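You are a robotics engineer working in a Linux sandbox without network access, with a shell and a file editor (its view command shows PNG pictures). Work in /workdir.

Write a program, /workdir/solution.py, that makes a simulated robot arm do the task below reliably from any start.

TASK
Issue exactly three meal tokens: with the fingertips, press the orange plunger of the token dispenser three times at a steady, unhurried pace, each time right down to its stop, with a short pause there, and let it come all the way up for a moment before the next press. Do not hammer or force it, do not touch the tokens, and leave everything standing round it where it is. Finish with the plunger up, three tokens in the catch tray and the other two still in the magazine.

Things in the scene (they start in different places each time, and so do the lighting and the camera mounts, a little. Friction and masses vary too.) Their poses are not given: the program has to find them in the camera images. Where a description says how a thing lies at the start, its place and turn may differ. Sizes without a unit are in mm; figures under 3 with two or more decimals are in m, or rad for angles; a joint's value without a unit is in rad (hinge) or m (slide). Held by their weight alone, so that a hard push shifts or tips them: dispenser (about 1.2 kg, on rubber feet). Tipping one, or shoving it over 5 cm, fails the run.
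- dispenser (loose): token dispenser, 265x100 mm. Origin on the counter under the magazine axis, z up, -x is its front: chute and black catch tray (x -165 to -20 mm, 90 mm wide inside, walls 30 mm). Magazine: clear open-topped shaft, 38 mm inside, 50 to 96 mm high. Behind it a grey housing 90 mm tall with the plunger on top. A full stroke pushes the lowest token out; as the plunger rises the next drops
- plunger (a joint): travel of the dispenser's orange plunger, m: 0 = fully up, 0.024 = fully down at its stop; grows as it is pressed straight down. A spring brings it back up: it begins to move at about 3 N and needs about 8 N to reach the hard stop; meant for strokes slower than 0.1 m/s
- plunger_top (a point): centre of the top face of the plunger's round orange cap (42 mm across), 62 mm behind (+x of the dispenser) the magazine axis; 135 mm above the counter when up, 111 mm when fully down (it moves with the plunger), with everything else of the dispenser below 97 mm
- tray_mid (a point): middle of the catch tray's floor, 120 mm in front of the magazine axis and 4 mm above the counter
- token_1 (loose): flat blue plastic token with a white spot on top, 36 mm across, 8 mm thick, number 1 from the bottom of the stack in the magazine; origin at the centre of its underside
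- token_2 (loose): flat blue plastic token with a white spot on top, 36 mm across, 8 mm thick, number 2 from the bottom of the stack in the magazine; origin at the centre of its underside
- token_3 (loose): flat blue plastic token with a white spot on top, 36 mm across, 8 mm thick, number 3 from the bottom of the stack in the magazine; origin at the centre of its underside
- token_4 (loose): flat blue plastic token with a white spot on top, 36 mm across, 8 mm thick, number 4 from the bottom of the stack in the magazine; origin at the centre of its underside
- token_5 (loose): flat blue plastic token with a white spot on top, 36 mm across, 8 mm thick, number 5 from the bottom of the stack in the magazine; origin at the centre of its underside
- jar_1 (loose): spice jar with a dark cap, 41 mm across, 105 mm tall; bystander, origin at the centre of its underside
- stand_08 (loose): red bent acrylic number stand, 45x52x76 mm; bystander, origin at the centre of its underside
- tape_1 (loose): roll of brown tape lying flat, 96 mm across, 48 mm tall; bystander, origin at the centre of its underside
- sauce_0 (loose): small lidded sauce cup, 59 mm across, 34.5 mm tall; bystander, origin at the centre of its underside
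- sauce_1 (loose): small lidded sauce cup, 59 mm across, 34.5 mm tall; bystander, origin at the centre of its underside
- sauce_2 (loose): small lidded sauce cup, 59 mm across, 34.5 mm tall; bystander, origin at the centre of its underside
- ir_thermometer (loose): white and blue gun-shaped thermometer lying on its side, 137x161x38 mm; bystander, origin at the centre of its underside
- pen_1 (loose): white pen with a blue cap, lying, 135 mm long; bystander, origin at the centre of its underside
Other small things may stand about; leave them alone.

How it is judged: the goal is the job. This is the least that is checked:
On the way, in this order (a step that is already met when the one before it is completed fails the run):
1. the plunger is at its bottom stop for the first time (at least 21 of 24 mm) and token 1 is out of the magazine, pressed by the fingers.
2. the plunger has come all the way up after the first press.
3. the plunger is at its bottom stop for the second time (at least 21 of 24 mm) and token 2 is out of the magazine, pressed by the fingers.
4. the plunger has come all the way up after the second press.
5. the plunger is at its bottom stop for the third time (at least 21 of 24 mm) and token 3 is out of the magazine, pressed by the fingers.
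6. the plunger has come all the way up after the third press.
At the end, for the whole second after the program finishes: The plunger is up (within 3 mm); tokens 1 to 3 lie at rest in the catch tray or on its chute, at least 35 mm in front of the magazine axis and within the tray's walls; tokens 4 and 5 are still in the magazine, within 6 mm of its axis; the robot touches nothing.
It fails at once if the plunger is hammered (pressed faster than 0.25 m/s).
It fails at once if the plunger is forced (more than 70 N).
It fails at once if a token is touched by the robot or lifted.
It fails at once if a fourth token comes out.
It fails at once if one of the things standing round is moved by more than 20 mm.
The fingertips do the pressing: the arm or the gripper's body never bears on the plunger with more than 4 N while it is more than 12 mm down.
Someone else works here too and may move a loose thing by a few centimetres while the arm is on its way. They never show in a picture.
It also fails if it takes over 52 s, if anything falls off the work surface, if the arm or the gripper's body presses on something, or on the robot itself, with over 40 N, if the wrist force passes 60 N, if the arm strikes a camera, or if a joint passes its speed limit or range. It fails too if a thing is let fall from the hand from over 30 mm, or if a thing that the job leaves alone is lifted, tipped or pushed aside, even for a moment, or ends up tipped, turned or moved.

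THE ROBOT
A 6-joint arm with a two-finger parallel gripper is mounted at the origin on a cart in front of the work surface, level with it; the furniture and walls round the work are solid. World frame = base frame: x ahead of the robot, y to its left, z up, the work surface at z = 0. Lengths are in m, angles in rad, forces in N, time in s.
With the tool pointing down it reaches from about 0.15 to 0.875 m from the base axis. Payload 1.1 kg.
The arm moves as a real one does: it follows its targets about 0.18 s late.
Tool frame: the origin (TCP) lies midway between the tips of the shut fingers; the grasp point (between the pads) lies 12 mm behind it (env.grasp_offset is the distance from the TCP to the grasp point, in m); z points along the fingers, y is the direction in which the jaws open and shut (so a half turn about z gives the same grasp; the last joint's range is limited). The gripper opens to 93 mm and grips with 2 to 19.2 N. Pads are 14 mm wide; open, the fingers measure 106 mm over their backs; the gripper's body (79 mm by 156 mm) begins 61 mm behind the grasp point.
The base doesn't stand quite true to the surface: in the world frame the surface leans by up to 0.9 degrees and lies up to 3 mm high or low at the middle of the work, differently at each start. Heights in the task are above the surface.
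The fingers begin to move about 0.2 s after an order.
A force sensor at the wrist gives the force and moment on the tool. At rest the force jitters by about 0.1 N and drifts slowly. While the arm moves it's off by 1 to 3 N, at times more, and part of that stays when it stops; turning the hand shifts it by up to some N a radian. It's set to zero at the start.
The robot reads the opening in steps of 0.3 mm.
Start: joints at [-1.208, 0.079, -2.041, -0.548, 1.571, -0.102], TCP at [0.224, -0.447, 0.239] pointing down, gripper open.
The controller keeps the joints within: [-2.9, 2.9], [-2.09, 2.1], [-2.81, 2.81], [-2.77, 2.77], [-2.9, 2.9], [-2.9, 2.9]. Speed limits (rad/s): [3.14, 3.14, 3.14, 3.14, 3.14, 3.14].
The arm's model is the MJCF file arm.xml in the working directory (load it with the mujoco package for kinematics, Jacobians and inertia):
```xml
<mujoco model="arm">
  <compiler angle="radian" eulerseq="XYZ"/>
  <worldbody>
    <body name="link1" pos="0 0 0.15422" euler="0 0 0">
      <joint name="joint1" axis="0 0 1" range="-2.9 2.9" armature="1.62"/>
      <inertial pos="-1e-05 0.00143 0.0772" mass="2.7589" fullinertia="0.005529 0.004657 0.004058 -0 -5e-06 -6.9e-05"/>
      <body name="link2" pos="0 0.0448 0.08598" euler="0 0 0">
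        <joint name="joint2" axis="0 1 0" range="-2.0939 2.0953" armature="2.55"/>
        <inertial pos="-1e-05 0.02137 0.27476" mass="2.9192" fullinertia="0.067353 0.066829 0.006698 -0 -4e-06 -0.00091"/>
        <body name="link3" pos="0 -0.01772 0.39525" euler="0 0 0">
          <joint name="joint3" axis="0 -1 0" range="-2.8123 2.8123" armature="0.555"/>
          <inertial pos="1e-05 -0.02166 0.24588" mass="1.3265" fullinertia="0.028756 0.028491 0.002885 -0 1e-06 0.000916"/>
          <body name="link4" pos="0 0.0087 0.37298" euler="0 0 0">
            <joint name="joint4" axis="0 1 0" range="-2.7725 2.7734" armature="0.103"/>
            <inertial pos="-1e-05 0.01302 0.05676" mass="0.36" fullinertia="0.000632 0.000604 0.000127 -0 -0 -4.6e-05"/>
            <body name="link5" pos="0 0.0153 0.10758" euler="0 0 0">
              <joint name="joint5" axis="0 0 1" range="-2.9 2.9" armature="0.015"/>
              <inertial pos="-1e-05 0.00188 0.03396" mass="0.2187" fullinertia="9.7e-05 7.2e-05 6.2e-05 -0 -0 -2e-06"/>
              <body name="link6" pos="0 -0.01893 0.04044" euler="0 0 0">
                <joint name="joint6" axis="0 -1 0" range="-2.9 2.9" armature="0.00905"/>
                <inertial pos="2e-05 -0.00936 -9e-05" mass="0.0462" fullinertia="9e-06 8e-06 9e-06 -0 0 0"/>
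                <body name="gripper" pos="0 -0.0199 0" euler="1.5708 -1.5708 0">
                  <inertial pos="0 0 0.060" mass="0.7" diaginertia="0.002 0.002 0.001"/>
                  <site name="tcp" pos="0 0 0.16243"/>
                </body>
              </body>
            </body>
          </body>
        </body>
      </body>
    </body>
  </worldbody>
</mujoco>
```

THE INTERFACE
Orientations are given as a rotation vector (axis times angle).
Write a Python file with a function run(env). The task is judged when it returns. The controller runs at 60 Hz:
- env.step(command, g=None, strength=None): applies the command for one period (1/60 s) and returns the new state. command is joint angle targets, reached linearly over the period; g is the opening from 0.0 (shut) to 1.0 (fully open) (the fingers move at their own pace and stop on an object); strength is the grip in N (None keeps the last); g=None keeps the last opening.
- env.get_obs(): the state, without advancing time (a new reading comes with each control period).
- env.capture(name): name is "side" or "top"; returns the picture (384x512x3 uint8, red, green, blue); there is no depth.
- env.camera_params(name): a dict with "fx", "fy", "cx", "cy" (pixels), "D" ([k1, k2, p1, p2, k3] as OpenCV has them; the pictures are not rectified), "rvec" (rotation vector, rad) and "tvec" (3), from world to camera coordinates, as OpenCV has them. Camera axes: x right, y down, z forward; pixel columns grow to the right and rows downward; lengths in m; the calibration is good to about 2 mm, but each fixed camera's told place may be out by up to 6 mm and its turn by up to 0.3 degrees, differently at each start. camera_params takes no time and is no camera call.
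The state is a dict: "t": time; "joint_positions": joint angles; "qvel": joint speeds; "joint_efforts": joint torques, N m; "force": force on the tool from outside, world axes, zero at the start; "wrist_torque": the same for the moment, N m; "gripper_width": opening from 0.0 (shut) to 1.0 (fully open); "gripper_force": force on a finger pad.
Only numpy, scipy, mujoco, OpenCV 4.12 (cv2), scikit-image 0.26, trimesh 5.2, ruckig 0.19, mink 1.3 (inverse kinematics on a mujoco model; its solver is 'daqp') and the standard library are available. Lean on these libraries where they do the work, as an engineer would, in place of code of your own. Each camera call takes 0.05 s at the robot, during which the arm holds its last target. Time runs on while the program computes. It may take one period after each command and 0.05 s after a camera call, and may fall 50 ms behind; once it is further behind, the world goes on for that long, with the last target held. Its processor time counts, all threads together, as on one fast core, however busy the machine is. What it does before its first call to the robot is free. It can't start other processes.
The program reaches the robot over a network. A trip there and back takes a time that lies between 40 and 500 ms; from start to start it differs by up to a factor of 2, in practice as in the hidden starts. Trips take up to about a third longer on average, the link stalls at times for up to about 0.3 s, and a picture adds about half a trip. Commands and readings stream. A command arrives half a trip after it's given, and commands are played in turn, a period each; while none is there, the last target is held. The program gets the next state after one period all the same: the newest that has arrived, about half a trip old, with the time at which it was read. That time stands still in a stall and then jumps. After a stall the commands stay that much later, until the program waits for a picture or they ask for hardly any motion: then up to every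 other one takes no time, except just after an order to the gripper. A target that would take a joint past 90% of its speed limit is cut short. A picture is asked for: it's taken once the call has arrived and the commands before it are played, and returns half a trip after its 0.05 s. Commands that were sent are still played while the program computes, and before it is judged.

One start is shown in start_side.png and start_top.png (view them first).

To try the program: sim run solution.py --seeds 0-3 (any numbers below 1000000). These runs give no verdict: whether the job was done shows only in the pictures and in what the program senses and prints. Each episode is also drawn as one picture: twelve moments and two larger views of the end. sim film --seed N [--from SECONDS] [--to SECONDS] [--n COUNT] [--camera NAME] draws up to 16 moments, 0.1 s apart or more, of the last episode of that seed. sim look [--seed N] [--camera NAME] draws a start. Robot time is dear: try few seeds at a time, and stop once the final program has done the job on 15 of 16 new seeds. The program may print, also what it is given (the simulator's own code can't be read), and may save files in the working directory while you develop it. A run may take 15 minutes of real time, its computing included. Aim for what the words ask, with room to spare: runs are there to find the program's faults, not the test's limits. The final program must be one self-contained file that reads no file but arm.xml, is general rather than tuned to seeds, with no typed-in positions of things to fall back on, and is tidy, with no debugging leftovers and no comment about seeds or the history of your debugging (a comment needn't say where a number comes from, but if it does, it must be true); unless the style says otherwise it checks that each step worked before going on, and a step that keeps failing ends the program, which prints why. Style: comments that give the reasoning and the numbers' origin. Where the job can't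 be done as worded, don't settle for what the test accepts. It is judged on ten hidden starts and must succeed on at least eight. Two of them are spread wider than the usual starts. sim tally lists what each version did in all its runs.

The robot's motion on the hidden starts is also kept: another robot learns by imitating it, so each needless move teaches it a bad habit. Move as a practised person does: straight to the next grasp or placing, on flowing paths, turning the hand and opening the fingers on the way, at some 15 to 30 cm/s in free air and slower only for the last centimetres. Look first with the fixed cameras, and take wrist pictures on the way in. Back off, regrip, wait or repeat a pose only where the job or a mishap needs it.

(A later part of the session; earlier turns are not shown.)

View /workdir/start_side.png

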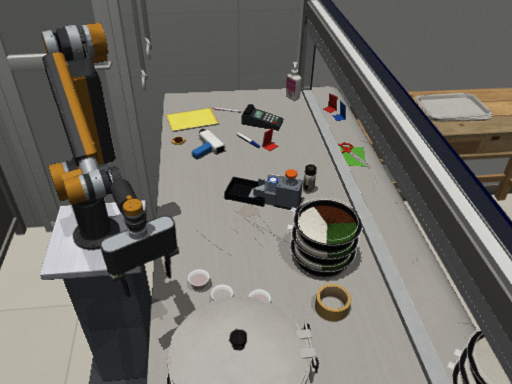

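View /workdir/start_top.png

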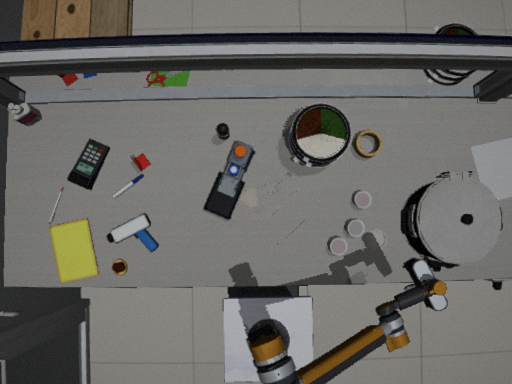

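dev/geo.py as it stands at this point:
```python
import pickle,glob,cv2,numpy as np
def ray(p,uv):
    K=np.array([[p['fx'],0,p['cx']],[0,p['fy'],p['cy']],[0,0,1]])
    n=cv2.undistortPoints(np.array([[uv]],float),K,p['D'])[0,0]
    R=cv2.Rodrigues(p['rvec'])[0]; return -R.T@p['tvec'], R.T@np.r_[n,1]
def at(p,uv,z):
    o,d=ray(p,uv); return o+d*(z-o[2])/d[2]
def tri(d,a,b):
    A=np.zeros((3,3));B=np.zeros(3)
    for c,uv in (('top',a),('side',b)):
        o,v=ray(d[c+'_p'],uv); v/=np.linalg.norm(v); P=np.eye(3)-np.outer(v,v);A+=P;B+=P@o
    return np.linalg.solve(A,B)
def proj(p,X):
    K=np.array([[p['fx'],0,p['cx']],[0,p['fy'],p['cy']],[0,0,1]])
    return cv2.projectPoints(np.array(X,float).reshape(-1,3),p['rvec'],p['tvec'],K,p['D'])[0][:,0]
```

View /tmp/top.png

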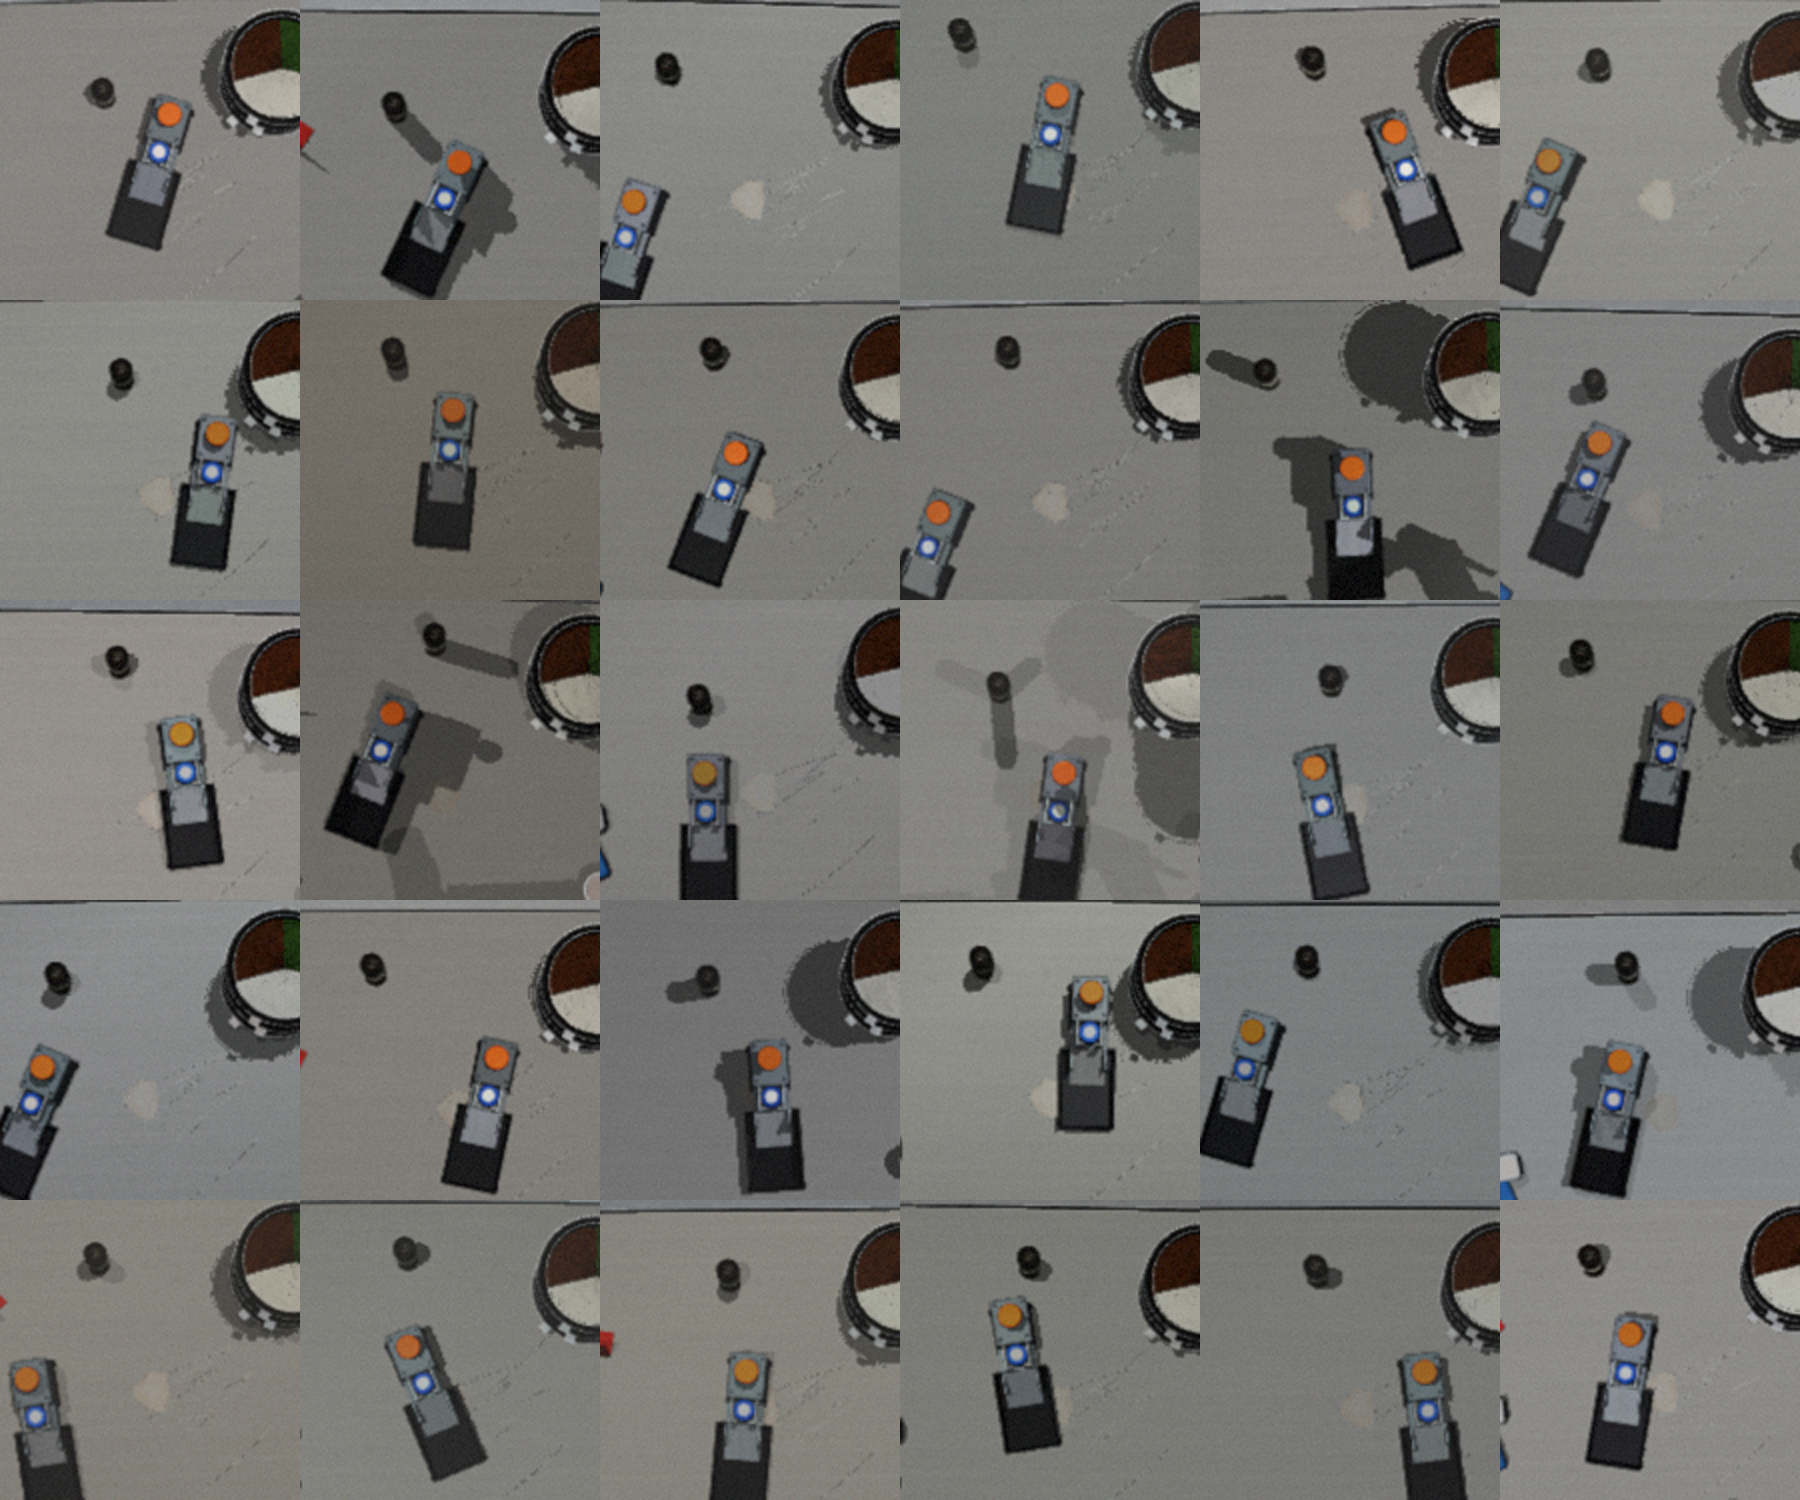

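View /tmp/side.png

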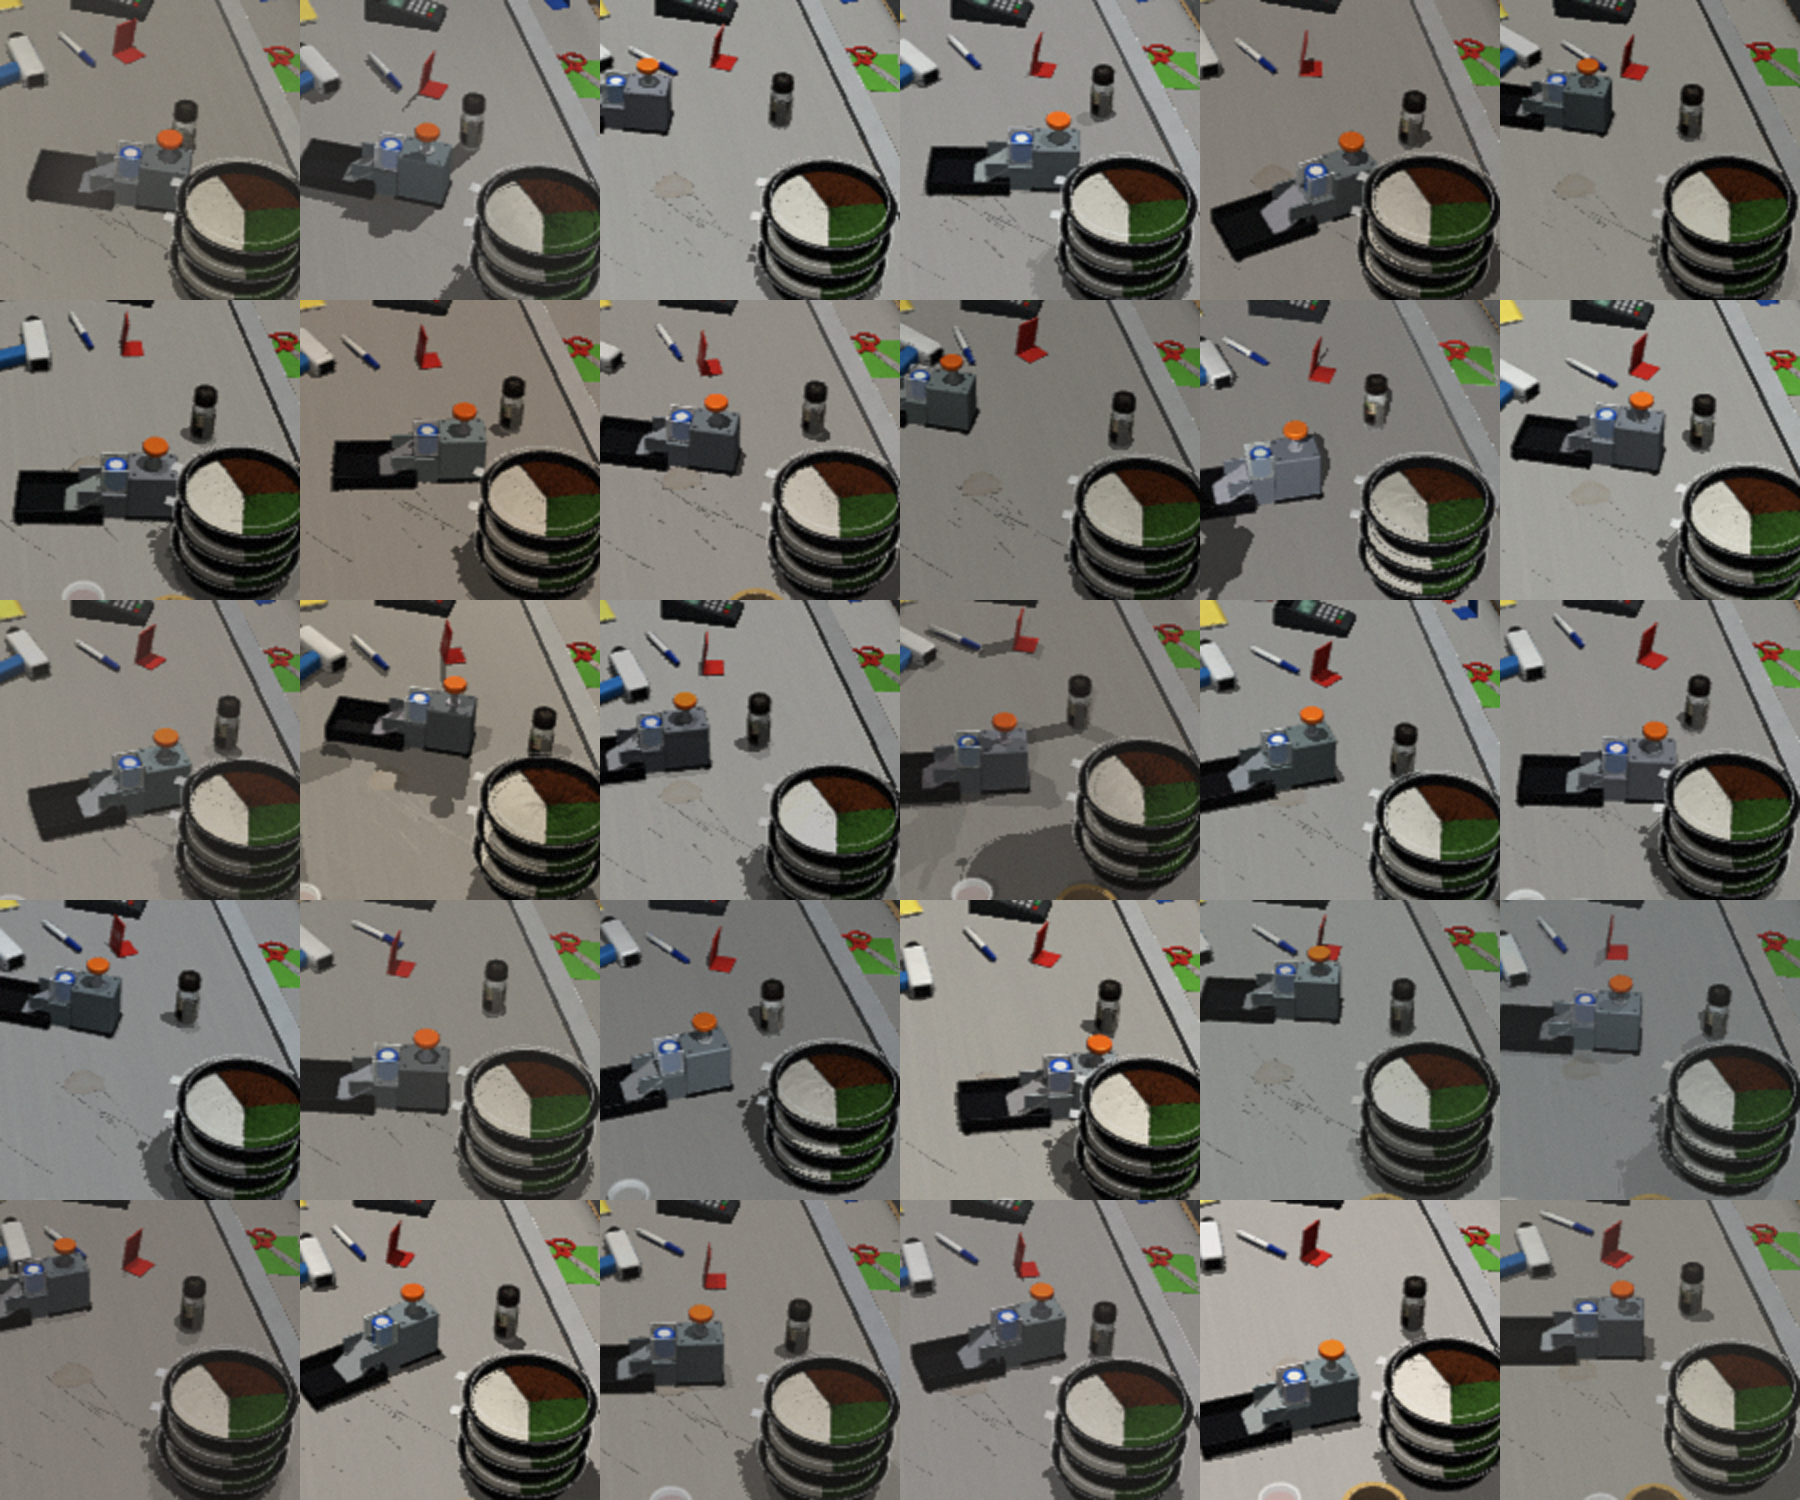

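```bash
cd /workdir; cat > solution.py <<'E'
"""Issue three meal tokens by pressing the dispenser's plunger with the shut fingertips.

The two fixed cameras find the plunger's cap. The hand goes there in one sweep, and a side
picture shows whether somebody has moved the dispenser meanwhile. Each stroke takes the
cap's height from the first touch and is checked by force and travel; a picture during the
pause at the top checks that the plunger is back up and that a token has come out.
"""
import cv2
import mink
import mujoco
import numpy as np
from ruckig import InputParameter, OutputParameter, Result, Ruckig

DT = 1 / 60
UP = np.array([0.0, 0.0, 1.0])

# The dispenser, from the task's description (m, N).
TOKENS = 3
CAP_HEIGHT = 0.135
CAP_RADIUS = 0.021
CAP_TO_MAGAZINE = 0.062
STROKE = 0.024
SPRING_START, SPRING_END = 3.0, 8.0
STACK_HEIGHT = 0.090            # five 8 mm tokens on the magazine's floor at 50 mm
TOKEN_RADIUS = 0.018

# Heights of the fingertips above the cap.
HOVER = 0.045                   # the side camera sees the whole cap under the fingers
SLOW_FROM = 0.015               # the cap was felt within 4 mm of its told height; ample margin
CLEAR = 0.006                   # between presses: off the cap, so that it is fully up
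# Until the cap is felt the fingers go no deeper than this: short of the stop even if the
# cap stands 6 mm high, and above the rest of the dispenser (97 mm) if they have missed it.
BLIND_DEPTH = 0.018

TRAVEL_SPEED = 0.28
NEAR_SPEED = 0.10
STROKE_SPEED = 0.035            # about a third of the 0.1 m/s that the plunger is meant for
PAUSE = 0.25                    # as read; the link and the arm's lag add about 0.3 s

TOUCH_FORCE = 1.7               # between the sensor's noise in slow motion (0.5 N) and 3 N
STOP_FORCE = 13.0               # aimed for at the stop: firm, yet far below the 70 N limit
STOP_FELT = 10.5                # more than the spring alone can give
TOO_HARD = 25.0
# Measured on the plunger: each newton of pressing bends the arm so that the fingertips
# give way about this far upward, and as far again outward from the base.
GIVE = 0.00033

TRIES = 3


class Failure(Exception):
    """A step did not work; the message says why."""


# ---------------------------------------------------------------------------- seeing

class Plan:
    """A picture redrawn as a plan of a square on a level plane: rows are x, columns y.

    A thing that lies at that height has its true size and place there, whichever camera
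    took the picture, so it can be looked for by its told dimensions.
    """
    CELL = 0.002                # finer than the cameras' pixels (about 3.4 mm on the counter)

    def __init__(self, picture, camera, centre, half_side, height):
        cells = round(2 * half_side / self.CELL) + 1
        self.corner = np.asarray(centre[:2]) - half_side
        rotation = cv2.Rodrigues(np.asarray(camera["rvec"]))[0]
        cell_to_camera = np.column_stack([
            rotation[:, 1] * self.CELL, rotation[:, 0] * self.CELL,
            rotation @ [*self.corner, height] + camera["tvec"]])
        lens = np.array([[camera["fx"], 0, camera["cx"]],
                         [0, camera["fy"], camera["cy"]], [0, 0, 1]])
        maps = cv2.initUndistortRectifyMap(
            lens, np.asarray(camera["D"]), np.linalg.inv(cell_to_camera), np.eye(3),
            (cells, cells), cv2.CV_32FC1)
        self.rgb = cv2.remap(picture, *maps, cv2.INTER_LINEAR).astype(np.float32)

    def places(self):
        """World x and y of every cell."""
        return self.corner + self.CELL * np.dstack(np.indices(self.rgb.shape[:2]))

    def colour(self, hue_low, hue_high, faint, strong):
        """How far each cell has a hue (degrees), 0 to 1 as saturation goes faint to strong.

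        Brightness is left out because the hand's shadow often lies on the dispenser.
        """
        hue, saturation, _ = cv2.split(cv2.cvtColor(self.rgb, cv2.COLOR_RGB2HSV))
        weight = np.clip((saturation - faint) / (strong - faint), 0, 1)
        return weight * ((hue > hue_low) & (hue < hue_high))

    def orange(self):
        # The cap's hue runs from about 18 to 40 degrees; the red number stand is near 0.
        return self.colour(11, 50, 0.33, 0.55)

    def blue(self):
        return self.colour(200, 250, 0.25, 0.50)

    def match(self, mask, inner, outer):
        """Per cell: how full a ring round it is, less how full the 10 mm beyond that is."""
        reach = round((outer + 0.010) / self.CELL)
        radius = self.CELL * np.hypot(*np.mgrid[-reach:reach + 1, -reach:reach + 1])
        ring = (radius >= inner) & (radius <= outer)
        beyond = (radius > outer) & (radius <= outer + 0.010)
        kernel = ring / ring.sum() - beyond / beyond.sum()
        return cv2.filter2D(mask, -1, kernel.astype(np.float32))

    def peak(self, score):
        """Place and value of the best score; the place is the middle of the peak's crown."""
        best = np.unravel_index(np.argmax(score), score.shape)
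        _, labels = cv2.connectedComponents((score >= score[best] - 0.1).astype(np.uint8))
        return self.places()[labels == labels[best]].mean(axis=0), score[best]


def dispenser_from_top(picture, camera):
    """The cap's place and the direction from it to the tray, or None.

    The arm, the tape and some food are orange too, so a disc only counts if the blue rim
    of the top token lies at the right distance from it.
    """
    # Everything that the arm can reach ahead of its base.
    plan = Plan(picture, camera, (0.5, 0.0), 0.45, CAP_HEIGHT)
    score = plan.match(plan.orange(), 0, CAP_RADIUS)
    for _ in range(6):
        cap, fit = plan.peak(score)
        if fit < 0.4:
            break
        near = Plan(picture, camera, cap, 0.11, STACK_HEIGHT)
        apart = np.linalg.norm(near.places() - cap, axis=2)
        rim = near.match(near.blue(), 0.6 * TOKEN_RADIUS, TOKEN_RADIUS)
        magazine, rim_fit = near.peak(rim * (abs(apart - CAP_TO_MAGAZINE) < 0.012))
        if rim_fit > 0.25:
            return cap, (magazine - cap) / np.linalg.norm(magazine - cap)
        score[np.linalg.norm(plan.places() - cap, axis=2) < 2 * CAP_RADIUS] = 0
    return None


def cap_from_side(picture, camera, near):
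    """The place of the raised cap within 8 cm of `near`, or None."""
    # This camera sees the cap's rim too, so the outline's middle is about 5 mm below the top.
    plan = Plan(picture, camera, near, 0.12, CAP_HEIGHT - 0.005)
    score = plan.match(plan.orange(), 0, CAP_RADIUS + 0.002)
    cap, fit = plan.peak(score * (np.linalg.norm(plan.places() - near, axis=2) < 0.08))
    return cap if fit > 0.4 else None


def blend(from_top, from_side, side_camera):
    """Average the two cameras' answers, since their calibration errors are independent.

    Along its line of sight the slanting side camera is nearly twice as far out as the top
    one, so there it gets a quarter of the weight instead of half.
    """
    sight = cv2.Rodrigues(np.asarray(side_camera["rvec"]))[0][2, :2]
    sight = sight / np.linalg.norm(sight)
    gap = from_side - from_top
    return from_top + 0.5 * gap - 0.25 * sight * (gap @ sight)


class Dispenser:
    """Where the dispenser is, kept up to date from the pictures."""

    def __init__(self, env):
        self.env = env
        self.cameras = {name: env.camera_params(name) for name in ("top", "side")}
        self.cap = None         # best estimate of the cap's x and y
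        self.front = None       # unit vector from the cap towards the tray
        self.side_cap = None    # the cap's x and y as the side camera alone has them
        self.side_picture = None

    def find(self):
        """Locate it with both cameras; the arm must be out of the top camera's way."""
        for _ in range(TRIES):
            found = dispenser_from_top(self.env.capture("top"), self.cameras["top"])
            if found is not None:
                break
        else:
            raise Failure("the top camera does not show the dispenser")
        self.cap, self.front = found
        self.side_cap = self.cap
        shift = self.look()
        # The two calibrations can differ by some 25 mm; more means a wrong match.
        if shift is not None and np.linalg.norm(shift) < 0.035:
            self.side_cap = self.cap + shift
            self.cap = blend(self.cap, self.side_cap, self.cameras["side"])

    def look(self):
        """Take a side picture; return how far the cap is from its place (None: not seen)."""
        self.side_picture = self.env.capture("side")
        seen = cap_from_side(self.side_picture, self.cameras["side"], self.side_cap)
        return None if seen is None else seen - self.side_cap

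    def shift_by(self, shift):
        self.cap = self.cap + shift
        self.side_cap = self.side_cap + shift


# ---------------------------------------------------------------------------- moving

class Ramp:
    """A jerk-limited coordinate whose goal and speed may change on the way."""

    def __init__(self, position, acceleration):
        self.ruckig = Ruckig(1, DT)
        self.input, self.output = InputParameter(1), OutputParameter(1)
        self.input.current_position = [position]
        self.input.max_acceleration = [acceleration]
        self.input.max_jerk = [8 * acceleration]

    def step(self, goal, speed):
        """Advance one period; return the new position and whether it rests at the goal."""
        self.input.target_position = [goal]
        self.input.max_velocity = [speed]
        result = self.ruckig.update(self.input, self.output)
        self.output.pass_to_input(self.input)
        return self.output.new_position[0], result == Result.Finished


class Arm:
    """Moves the shut fingertips. The hand keeps its starting attitude: pointing down, and
    with its long side roughly along the dispenser, clear of the things to left and right."""

    def __init__(self, env, model):
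        self.env = env
        self.commanded = mink.Configuration(model)
        self.measured = mink.Configuration(model)
        self.task = mink.FrameTask("tcp", "site", position_cost=1.0, orientation_cost=1.0)
        self.read(env.get_obs())
        self.commanded.update(self.measured.q)
        self.attitude = self.commanded.get_transform_frame_to_world("tcp", "site").rotation()
        self.target = self.tip

    def read(self, state):
        self.measured.update(np.asarray(state["joint_positions"]))
        self.tip = self.measured.get_transform_frame_to_world("tcp", "site").translation()
        self.force = state["force"][2]
        self.time = state["t"]
        self.opening = state["gripper_width"]

    def step(self, target):
        self.target = np.array(target)
        self.task.set_target(mink.SE3.from_rotation_and_translation(self.attitude, self.target))
        for _ in range(2):
            velocity = mink.solve_ik(self.commanded, [self.task], DT, "daqp", damping=1e-6)
            self.commanded.integrate_inplace(velocity, DT)
        self.read(self.env.step(self.commanded.q, g=0.0))

    def sweep(self, goal):
        """Go to `goal` on a curve that is straight seen from above and stays high for long."""
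        start = self.target
        corner = goal if goal[2] > start[2] else start
        corner = np.append((start if corner is goal else goal)[:2], corner[2])
        s = np.linspace(0, 1, 400)[:, None]
        path = (1 - s) ** 2 * start + 2 * s * (1 - s) * corner + s ** 2 * goal
        along = np.append(0, np.cumsum(np.linalg.norm(np.diff(path, axis=0), axis=1)))
        ramp, arrived = Ramp(0.0, 0.5), False
        while not arrived:
            distance, arrived = ramp.step(along[-1], TRAVEL_SPEED)
            self.step([np.interp(distance, along, axis) for axis in path.T])


class Presser:
    """Works the plunger with vertical strokes."""

    def __init__(self, arm):
        self.arm = arm
        self.top = CAP_HEIGHT   # the raised cap's height; felt anew in each stroke
        self.zero = 0.0         # the force reading in free air
        self.load = 0.0

    def step(self, cap, z):
        """Command height `z` over the cap, drawn back by as much as the arm will bend.

        Otherwise the fingertips would drag the cap outward with three quarters of the
        pressing force, which could rock the dispenser.
        """
        forces = np.array([0, SPRING_START, SPRING_END, STOP_FORCE])
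        depths = np.array([0, 0, STROKE, STROKE]) + GIVE * forces
        # Smoothed, because `top` changes when the cap is felt.
        self.load += 0.4 * (np.interp(self.top - z, depths, forces) - self.load)
        self.arm.step([*(cap - GIVE * self.load * cap / np.linalg.norm(cap)), z])

    def speed(self, z):
        return NEAR_SPEED if z > self.top + SLOW_FROM else STROKE_SPEED

    def press(self, cap):
        """Press down to the stop and pause there. Return None, or what went wrong.

        Readings are too late to stop on, so the depth is planned from the height of the
        first touch, and the force only confirms the stop.
        """
        arm = self.arm
        z = arm.target[2]
        ramp = Ramp(z, 0.3)
        goal = self.top - BLIND_DEPTH
        free, touches, felt = [], [], False
        rested, at_stop, extra = None, None, 0.0
        while True:
            z, arrived = ramp.step(goal, self.speed(z))
            self.step(cap, z)
            if not free or arm.tip[2] > self.top + SLOW_FROM / 2:
                free.append(arm.force)
                self.zero = np.median(free[-20:])
            force = arm.force - self.zero
            if force > TOO_HARD:
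                return f"it resisted with {force:.0f} N"

            if not felt:
                # Four readings in a row, and near the cap, so that a jolt is no touch.
                touching = force > TOUCH_FORCE and arm.tip[2] < self.top + SLOW_FROM / 2
                touches = touches + [(arm.time, arm.tip[2])] if touching else []
                if len(set(touches)) >= 4:
                    felt, arrived = True, False
                    self.top = touches[0][1]
                    goal = self.top - STROKE - GIVE * STOP_FORCE

            travel = self.top - arm.tip[2]
            if felt and force > STOP_FELT and travel > STROKE - 0.002:
                at_stop = at_stop or arm.time
                if arrived and arm.time - at_stop > PAUSE:
                    print(f"  at the stop: {1000 * travel:.1f} mm down, {force:.1f} N")
                    return None
                continue
            at_stop = None

            # No stop although the arm has had time to catch up: try a little deeper.
            rested = (rested or arm.time) if arrived else None
            if rested and arm.time - rested > 0.6:
                if not felt:
                    return "the fingertips did not meet the cap"
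                if extra > 0.004:
                    return f"no stop felt ({1000 * travel:.0f} mm down, {force:.0f} N)"
                extra += 0.0015
                goal -= 0.0015
                rested = None

    def release(self, cap, clearance):
        """Let the plunger up at the stroke's pace, and wait until the fingers are off it."""
        arm = self.arm
        z = arm.target[2]
        ramp, arrived = Ramp(z, 0.3), False
        while not arrived:
            z, arrived = ramp.step(self.top + clearance,
                                   NEAR_SPEED if z > self.top + CLEAR else STROKE_SPEED)
            self.step(cap, z)
        deadline = arm.time + 2.0
        while arm.tip[2] < self.top + CLEAR / 2:
            if arm.time > deadline:
                raise Failure("the hand does not come off the plunger")
            self.step(cap, z)


# ---------------------------------------------------------------------------- the job

def go_over_cap(arm, dispenser):
    for _ in range(TRIES):
        arm.sweep(np.append(dispenser.cap, CAP_HEIGHT + HOVER))
        shift = dispenser.look()
        print("  hover shift", shift)
        if shift is None or np.linalg.norm(shift) < 0.006:
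            return
        dispenser.shift_by(shift)
    raise Failure("the dispenser keeps moving")


def run(env):
    model = mujoco.MjModel.from_xml_path("arm.xml")
    arm = Arm(env, model)
    dispenser = Dispenser(env)
    dispenser.find()
    print(dispenser.cap, dispenser.side_cap, dispenser.front)
    go_over_cap(arm, dispenser)
    presser = Presser(arm)
    for n in range(TOKENS):
        print(presser.press(dispenser.cap), presser.top, presser.zero)
        presser.release(dispenser.cap, CLEAR if n < TOKENS - 1 else HOVER)
        print(dispenser.look())
E
cat > dev/tail.py <<'E'

_run=run
def run(env):
    import pickle
    L=[];I=[];P={c:env.camera_params(c) for c in('top','side')}
    class X:
        def __getattr__(s,k): return getattr(env,k)
        def step(s,q,g=None,strength=None):
            o=env.step(q,g=g); L.append(np.r_[o['t'],q,o['joint_positions'],o['force'],o['wrist_torque'],o['gripper_width']]); return o
        def capture(s,c):
            im=env.capture(c); I.append((c,im,env.get_obs()['t'],len(L))); return im
    try: _run(X())
    finally:
        X().capture('top')
        n='dev/run_%d.pkl'%int(abs(P['top']['tvec'][0])*1e6); print(n)
        pickle.dump((np.array(L),I,P),open(n,'wb'))
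E
cat > dev/tdet.py <<'E'
import sys,time; sys.path.insert(0,'..')
from geo import *
import solution as S
d=pickle.load(open('cap_49920.pkl','rb'))
for s in range(10,40):
    t=cv2.imread(f'looks/top_{s}.png')[...,::-1].copy(); si=cv2.imread(f'looks/side_{s}.png')[...,::-1].copy()
    t0=time.time(); r=S.dispenser_from_top(t,d['top_p']); t1=time.time()
    p=S.Plan(t,d['top_p'],(.5,0),.45,.135); sc=p.match(p.orange(),0,.021); c,f=p.peak(sc); sc[np.linalg.norm(p.places()-c,axis=2)<.04]=0
    n=S.Plan(t,d['top_p'],c,.11,.09); rf=n.peak(n.match(n.blue(),.0108,.018))
    q=S.Plan(si,d['side_p'],c,.15,.13); ss=q.match(q.orange(),0,.023); c2,f2=q.peak(ss); ss[np.linalg.norm(q.places()-c2,axis=2)<.04]=0
    hs=cv2.cvtColor(p.rgb,cv2.COLOR_RGB2HSV)[np.linalg.norm(p.places()-c,axis=2)<.012].mean(0)
    hs2=cv2.cvtColor(q.rgb,cv2.COLOR_RGB2HSV)[np.linalg.norm(q.places()-c2,axis=2)<.012].mean(0)
    print(s,np.round(r[0],3),'yaw %.0f'%np.degrees(np.arctan2(-r[1][1],-r[1][0])),'fit %.2f 2nd %.2f rim %.2f d %.3f| side %.2f 2nd %.2f'%(f,sc.max(),rf[1],np.linalg.norm(rf[0]-c),f2,ss.max()),hs.round(2),hs2.round(2),'%.3f'%(t1-t0))
E
cd dev; python tdet.py
```

```text
10 [0.658 0.022] yaw -18 fit 0.95 2nd 0.58 rim 0.76 d 0.060| side 0.85 2nd 0.41 [ 22.18   0.79 211.82] [ 19.66   0.78 200.44] 0.024
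11 [0.578 0.04 ] yaw -26 fit 0.95 2nd 0.49 rim 0.78 d 0.062| side 0.86 2nd 0.00 [ 22.08   0.86 183.07] [ 20.04   0.77 188.67] 0.017
12 [0.52  0.251] yaw -20 fit 0.90 2nd 0.51 rim 0.81 d 0.061| side 0.83 2nd 0.00 [ 30.59   0.8  180.34] [ 25.99   0.85 224.69] 0.021
13 [0.69  0.041] yaw -13 fit 0.92 2nd 0.68 rim 0.76 d 0.059| side 0.86 2nd 0.49 [ 23.78   0.77 201.28] [ 23.18   0.85 230.23] 0.020
14 [ 0.628 -0.018] yaw 19 fit 0.96 2nd 0.68 rim 0.72 d 0.064| side 0.82 2nd 0.45 [ 24.37   0.83 207.92] [ 22.34   0.87 184.61] 0.020
15 [0.586 0.225] yaw -24 fit 0.93 2nd 0.62 rim 0.81 d 0.060| side 0.81 2nd 0.06 [ 34.2    0.67 163.97] [ 24.66   0.87 179.78] 0.018
16 [ 0.622 -0.058] yaw -9 fit 0.94 2nd 0.50 rim 0.82 d 0.060| side 0.84 2nd 0.45 [ 30.98   0.79 171.14] [ 23.26   0.87 194.9 ] 0.020
17 [0.665 0.048] yaw -8 fit 0.93 2nd 0.64 rim 0.78 d 0.061| side 0.82 2nd 0.46 [ 23.69   0.76 155.58] [ 20.01   0.88 191.87] 0.021
18 [0.594 0.079] yaw -23 fit 0.93 2nd 0.57 rim 0.82 d 0.060| side 0.83 2nd 0.03 [ 23.18   0.82 207.16] [ 21.82   0.87 222.2 ] 0.020
19 [0.502 0.244] yaw -24 fit 0.90 2nd 0.55 rim 0.83 d 0.062| side 0.79 2nd 0.01 [ 22.32   0.76 182.85] [ 21.76   0.87 176.77] 0.016
20 [0.57  0.054] yaw 1 fit 0.95 2nd 0.58 rim 0.84 d 0.061| side 0.83 2nd 0.56 [ 24.33   0.85 186.02] [ 24.09   0.85 199.54] 0.017
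21 [0.614 0.14 ] yaw -24 fit 0.91 2nd 0.45 rim 0.80 d 0.060| side 0.84 2nd 0.04 [ 26.69   0.74 175.67] [ 24.56   0.86 229.09] 0.016
22 [0.624 0.002] yaw 5 fit 0.93 2nd 0.46 rim 0.87 d 0.060| side 0.87 2nd 0.39 [ 38.48   0.76 175.92] [ 26.8    0.76 187.  ] 0.018
23 [0.664 0.15 ] yaw -24 fit 0.96 2nd 0.53 rim 0.76 d 0.061| side 0.79 2nd 0.09 [ 21.2    0.87 162.49] [ 22.8    0.82 215.18] 0.017
24 [0.562 0.132] yaw -2 fit 0.91 2nd 0.47 rim 0.84 d 0.060| side 0.83 2nd 0.06 [ 39.07   0.68 136.  ] [ 30.61   0.85 185.74] 0.017
25 [0.56  0.033] yaw -11 fit 0.91 2nd 0.57 rim 0.82 d 0.062| side 0.84 2nd 0.00 [ 20.71   0.79 190.65] [ 19.59   0.82 180.55] 0.021
26 [0.572 0.116] yaw 10 fit 0.95 2nd 0.70 rim 0.81 d 0.062| side 0.85 2nd 0.08 [ 29.95   0.74 183.01] [ 24.33   0.85 224.81] 0.018
27 [0.659 0.016] yaw -12 fit 0.93 2nd 0.57 rim 0.82 d 0.060| side 0.84 2nd 0.47 [ 24.8    0.83 170.65] [ 22.88   0.87 201.32] 0.017
28 [0.576 0.235] yaw -25 fit 0.95 2nd 0.52 rim 0.76 d 0.062| side 0.82 2nd 0.04 [ 26.76   0.81 181.  ] [ 23.57   0.86 203.79] 0.017
29 [ 0.584 -0.021] yaw -12 fit 0.96 2nd 0.47 rim 0.80 d 0.060| side 0.84 2nd 0.47 [ 23.19   0.85 201.72] [ 20.65   0.8  205.75] 0.017
30 [0.585 0.024] yaw 3 fit 0.93 2nd 0.58 rim 0.81 d 0.061| side 0.82 2nd 0.68 [ 22.55   0.82 171.82] [ 23.02   0.87 176.49] 0.017
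31 [ 0.694 -0.016] yaw -3 fit 0.91 2nd 0.59 rim 0.80 d 0.060| side 0.81 2nd 0.46 [ 35.2    0.7  171.92] [ 22.86   0.86 228.32] 0.016
32 [0.636 0.218] yaw -18 fit 0.90 2nd 0.66 rim 0.81 d 0.061| side 0.78 2nd 0.00 [ 36.86   0.8  143.6 ] [ 29.88   0.79 177.29] 0.016
33 [0.582 0.106] yaw -14 fit 0.92 2nd 0.48 rim 0.83 d 0.062| side 0.83 2nd 0.00 [ 29.38   0.83 173.73] [ 22.62   0.77 170.53] 0.017
34 [0.557 0.262] yaw 8 fit 0.95 2nd 0.54 rim 0.85 d 0.061| side 0.80 2nd 0.00 [ 28.29   0.73 166.23] [ 22.57   0.8  179.22] 0.016
35 [0.607 0.124] yaw 20 fit 0.90 2nd 0.59 rim 0.80 d 0.061| side 0.82 2nd 0.06 [ 24.38   0.72 173.46] [ 21.56   0.87 217.21] 0.017
36 [0.564 0.062] yaw -7 fit 0.92 2nd 0.48 rim 0.82 d 0.061| side 0.85 2nd 0.02 [ 34.39   0.75 165.14] [ 26.73   0.81 188.24] 0.017
37 [0.659 0.12 ] yaw 7 fit 0.92 2nd 0.49 rim 0.80 d 0.060| side 0.85 2nd 0.00 [ 34.78   0.78 161.01] [ 24.2    0.79 204.38] 0.016
38 [ 0.558 -0.067] yaw 6 fit 0.93 2nd 0.47 rim 0.85 d 0.062| side 0.87 2nd 0.03 [ 32.16   0.76 153.54] [ 29.59   0.84 230.14] 0.018
39 [0.626 0.088] yaw -10 fit 0.91 2nd 0.61 rim 0.82 d 0.061| side 0.84 2nd 0.17 [ 28.04   0.82 178.41] [ 21.41   0.78 189.45] 0.016
```

```bash
cd /workdir; cat solution.py dev/tail.py > dev/rec.py; sim run dev/rec.py --seeds 30-35
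```

```text
seed 30: ran (16.92 s)
  peaks (forces smoothed over 0.04 s; joint_speed as a share of its limit): {'wrist_N': 17.98, 'joint_speed': 0.21}
  printed:
    [0.55186586 0.03655378] [0.55570833 0.03845833] [-0.9958249  -0.09128395]
      hover shift [-0.00011765  0.00129412]
      at the stop: 23.6 mm down, 13.6 N
    None 0.13349963295685494 0.018859895395642957
    [-0.00047059 -0.00211765]
      at the stop: 24.2 mm down, 16.6 N
    None 0.13399764109929582 -0.08254095505367108
    [-0.00047059 -0.00211765]
      at the stop: 24.2 mm down, 17.6 N
    None 0.13397879615374939 -0.41644378097256124
    [-0.00011765  0.00129412]
    dev/run_32713.pkl
seed 31: ran (20.38 s)
  peaks (forces smoothed over 0.04 s; joint_speed as a share of its limit): {'wrist_N': 16.92, 'joint_speed': 0.19}
  printed:
    [ 0.67649657 -0.01304858] [ 0.6697479  -0.01811765] [-0.99979737  0.02013015]
      hover shift [ 0.00017391 -0.00104348]
      at the stop: 23.6 mm down, 12.2 N
    None 0.13715613240252308 -0.2104973853061976
    [-0.00033333 -0.00366667]
      at the stop: 24.0 mm down, 16.5 N
    None 0.13740851332353615 -0.13832070812660305
    [-0.00058824 -0.00376471]
      at the stop: 24.0 mm down, 15.6 N
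    None 0.13745988221950983 -0.1058500745954882
    [ 0.00019048 -0.00104762]
    dev/run_32035.pkl
seed 32: ran (18.96 s)
  peaks (forces smoothed over 0.04 s; joint_speed as a share of its limit): {'wrist_N': 12.66, 'joint_speed': 0.21}
  printed:
    [0.62130017 0.23159237] [0.62284211 0.23373684] [-0.95769634  0.28778067]
      hover shift [-0.00066667 -0.00233333]
      at the stop: 23.3 mm down, 11.0 N
    None 0.13608903846678264 0.11219068014676671
    [-0.00075  -0.002875]
      at the stop: 23.8 mm down, 11.9 N
    None 0.13657901355135027 0.07236963463605084
    [-0.00075  -0.002875]
      at the stop: 23.9 mm down, 12.6 N
    None 0.13665361297926942 0.03076707075523986
    [-0.00066667 -0.00233333]
    dev/run_42722.pkl
seed 33: ran (16.92 s)
  peaks (forces smoothed over 0.04 s; joint_speed as a share of its limit): {'wrist_N': 16.49, 'joint_speed': 0.21}
  printed:
    [0.5870317  0.12657234] [0.5862521  0.12223529] [-0.97732314  0.21175335]
      hover shift [-0.00030769  0.00092308]
      at the stop: 23.6 mm down, 13.8 N
    None 0.1326401274749966 0.36882488337881053
    [-0.000625 -0.002375]
      at the stop: 24.1 mm down, 16.4 N
    None 0.13316466378842837 -0.6581181145210301
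    [-0.00082353 -0.00176471]
      at the stop: 24.0 mm down, 12.2 N
    None 0.1330747154923859 -0.4264466034609473
    [-0.00030769  0.00092308]
    dev/run_58283.pkl
seed 34: ran (17.2 s)
  peaks (forces smoothed over 0.04 s; joint_speed as a share of its limit): {'wrist_N': 15.03, 'joint_speed': 0.23}
  printed:
    [0.52724611 0.26115484] [0.531      0.26555556] [-0.99277322 -0.12000555]
      hover shift [ 0.00031579 -0.00168421]
      at the stop: 23.7 mm down, 14.5 N
    None 0.13255411605800022 0.016121112647563628
    [ 0.         -0.00434783]
      at the stop: 23.8 mm down, 11.5 N
    None 0.13273248659041342 -0.12201985015804957
    [-0.00018182 -0.00445455]
      at the stop: 23.3 mm down, 14.1 N
    None 0.1321905597118528 -0.23263242854931956
    [ 0.00031579 -0.00168421]
    dev/run_44730.pkl
seed 35: ran (17.37 s)
  peaks (forces smoothed over 0.04 s; joint_speed as a share of its limit): {'wrist_N': 15.44, 'joint_speed': 0.21}
  printed:
    [0.58906708 0.12988234] [0.5876     0.12502857] [-0.92758554 -0.37361084]
      hover shift [-0.00022222 -0.00144444]
      at the stop: 23.8 mm down, 11.6 N
    None 0.13575634361536648 -0.05582095466628993
    [ 1.11022302e-16 -4.00000000e-03]
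      at the stop: 23.5 mm down, 12.3 N
    None 0.13549028781412376 -0.14107466956035633
    [-0.00022222 -0.00344444]
      at the stop: 24.1 mm down, 15.0 N
    None 0.1359820135056911 0.012658275400091047
    [-0.0005   -0.001125]
    dev/run_33618.pkl
seed 30 drawn, picture: /workdir/pics/film_16_30.png
seed 31 drawn, picture: /workdir/pics/film_16_31.png
seed 32 drawn, picture: /workdir/pics/film_16_32.png
seed 33 drawn, picture: /workdir/pics/film_16_33.png
seed 34 drawn, picture: /workdir/pics/film_16_34.png
seed 35 drawn, picture: /workdir/pics/film_16_35.png
6 run
```

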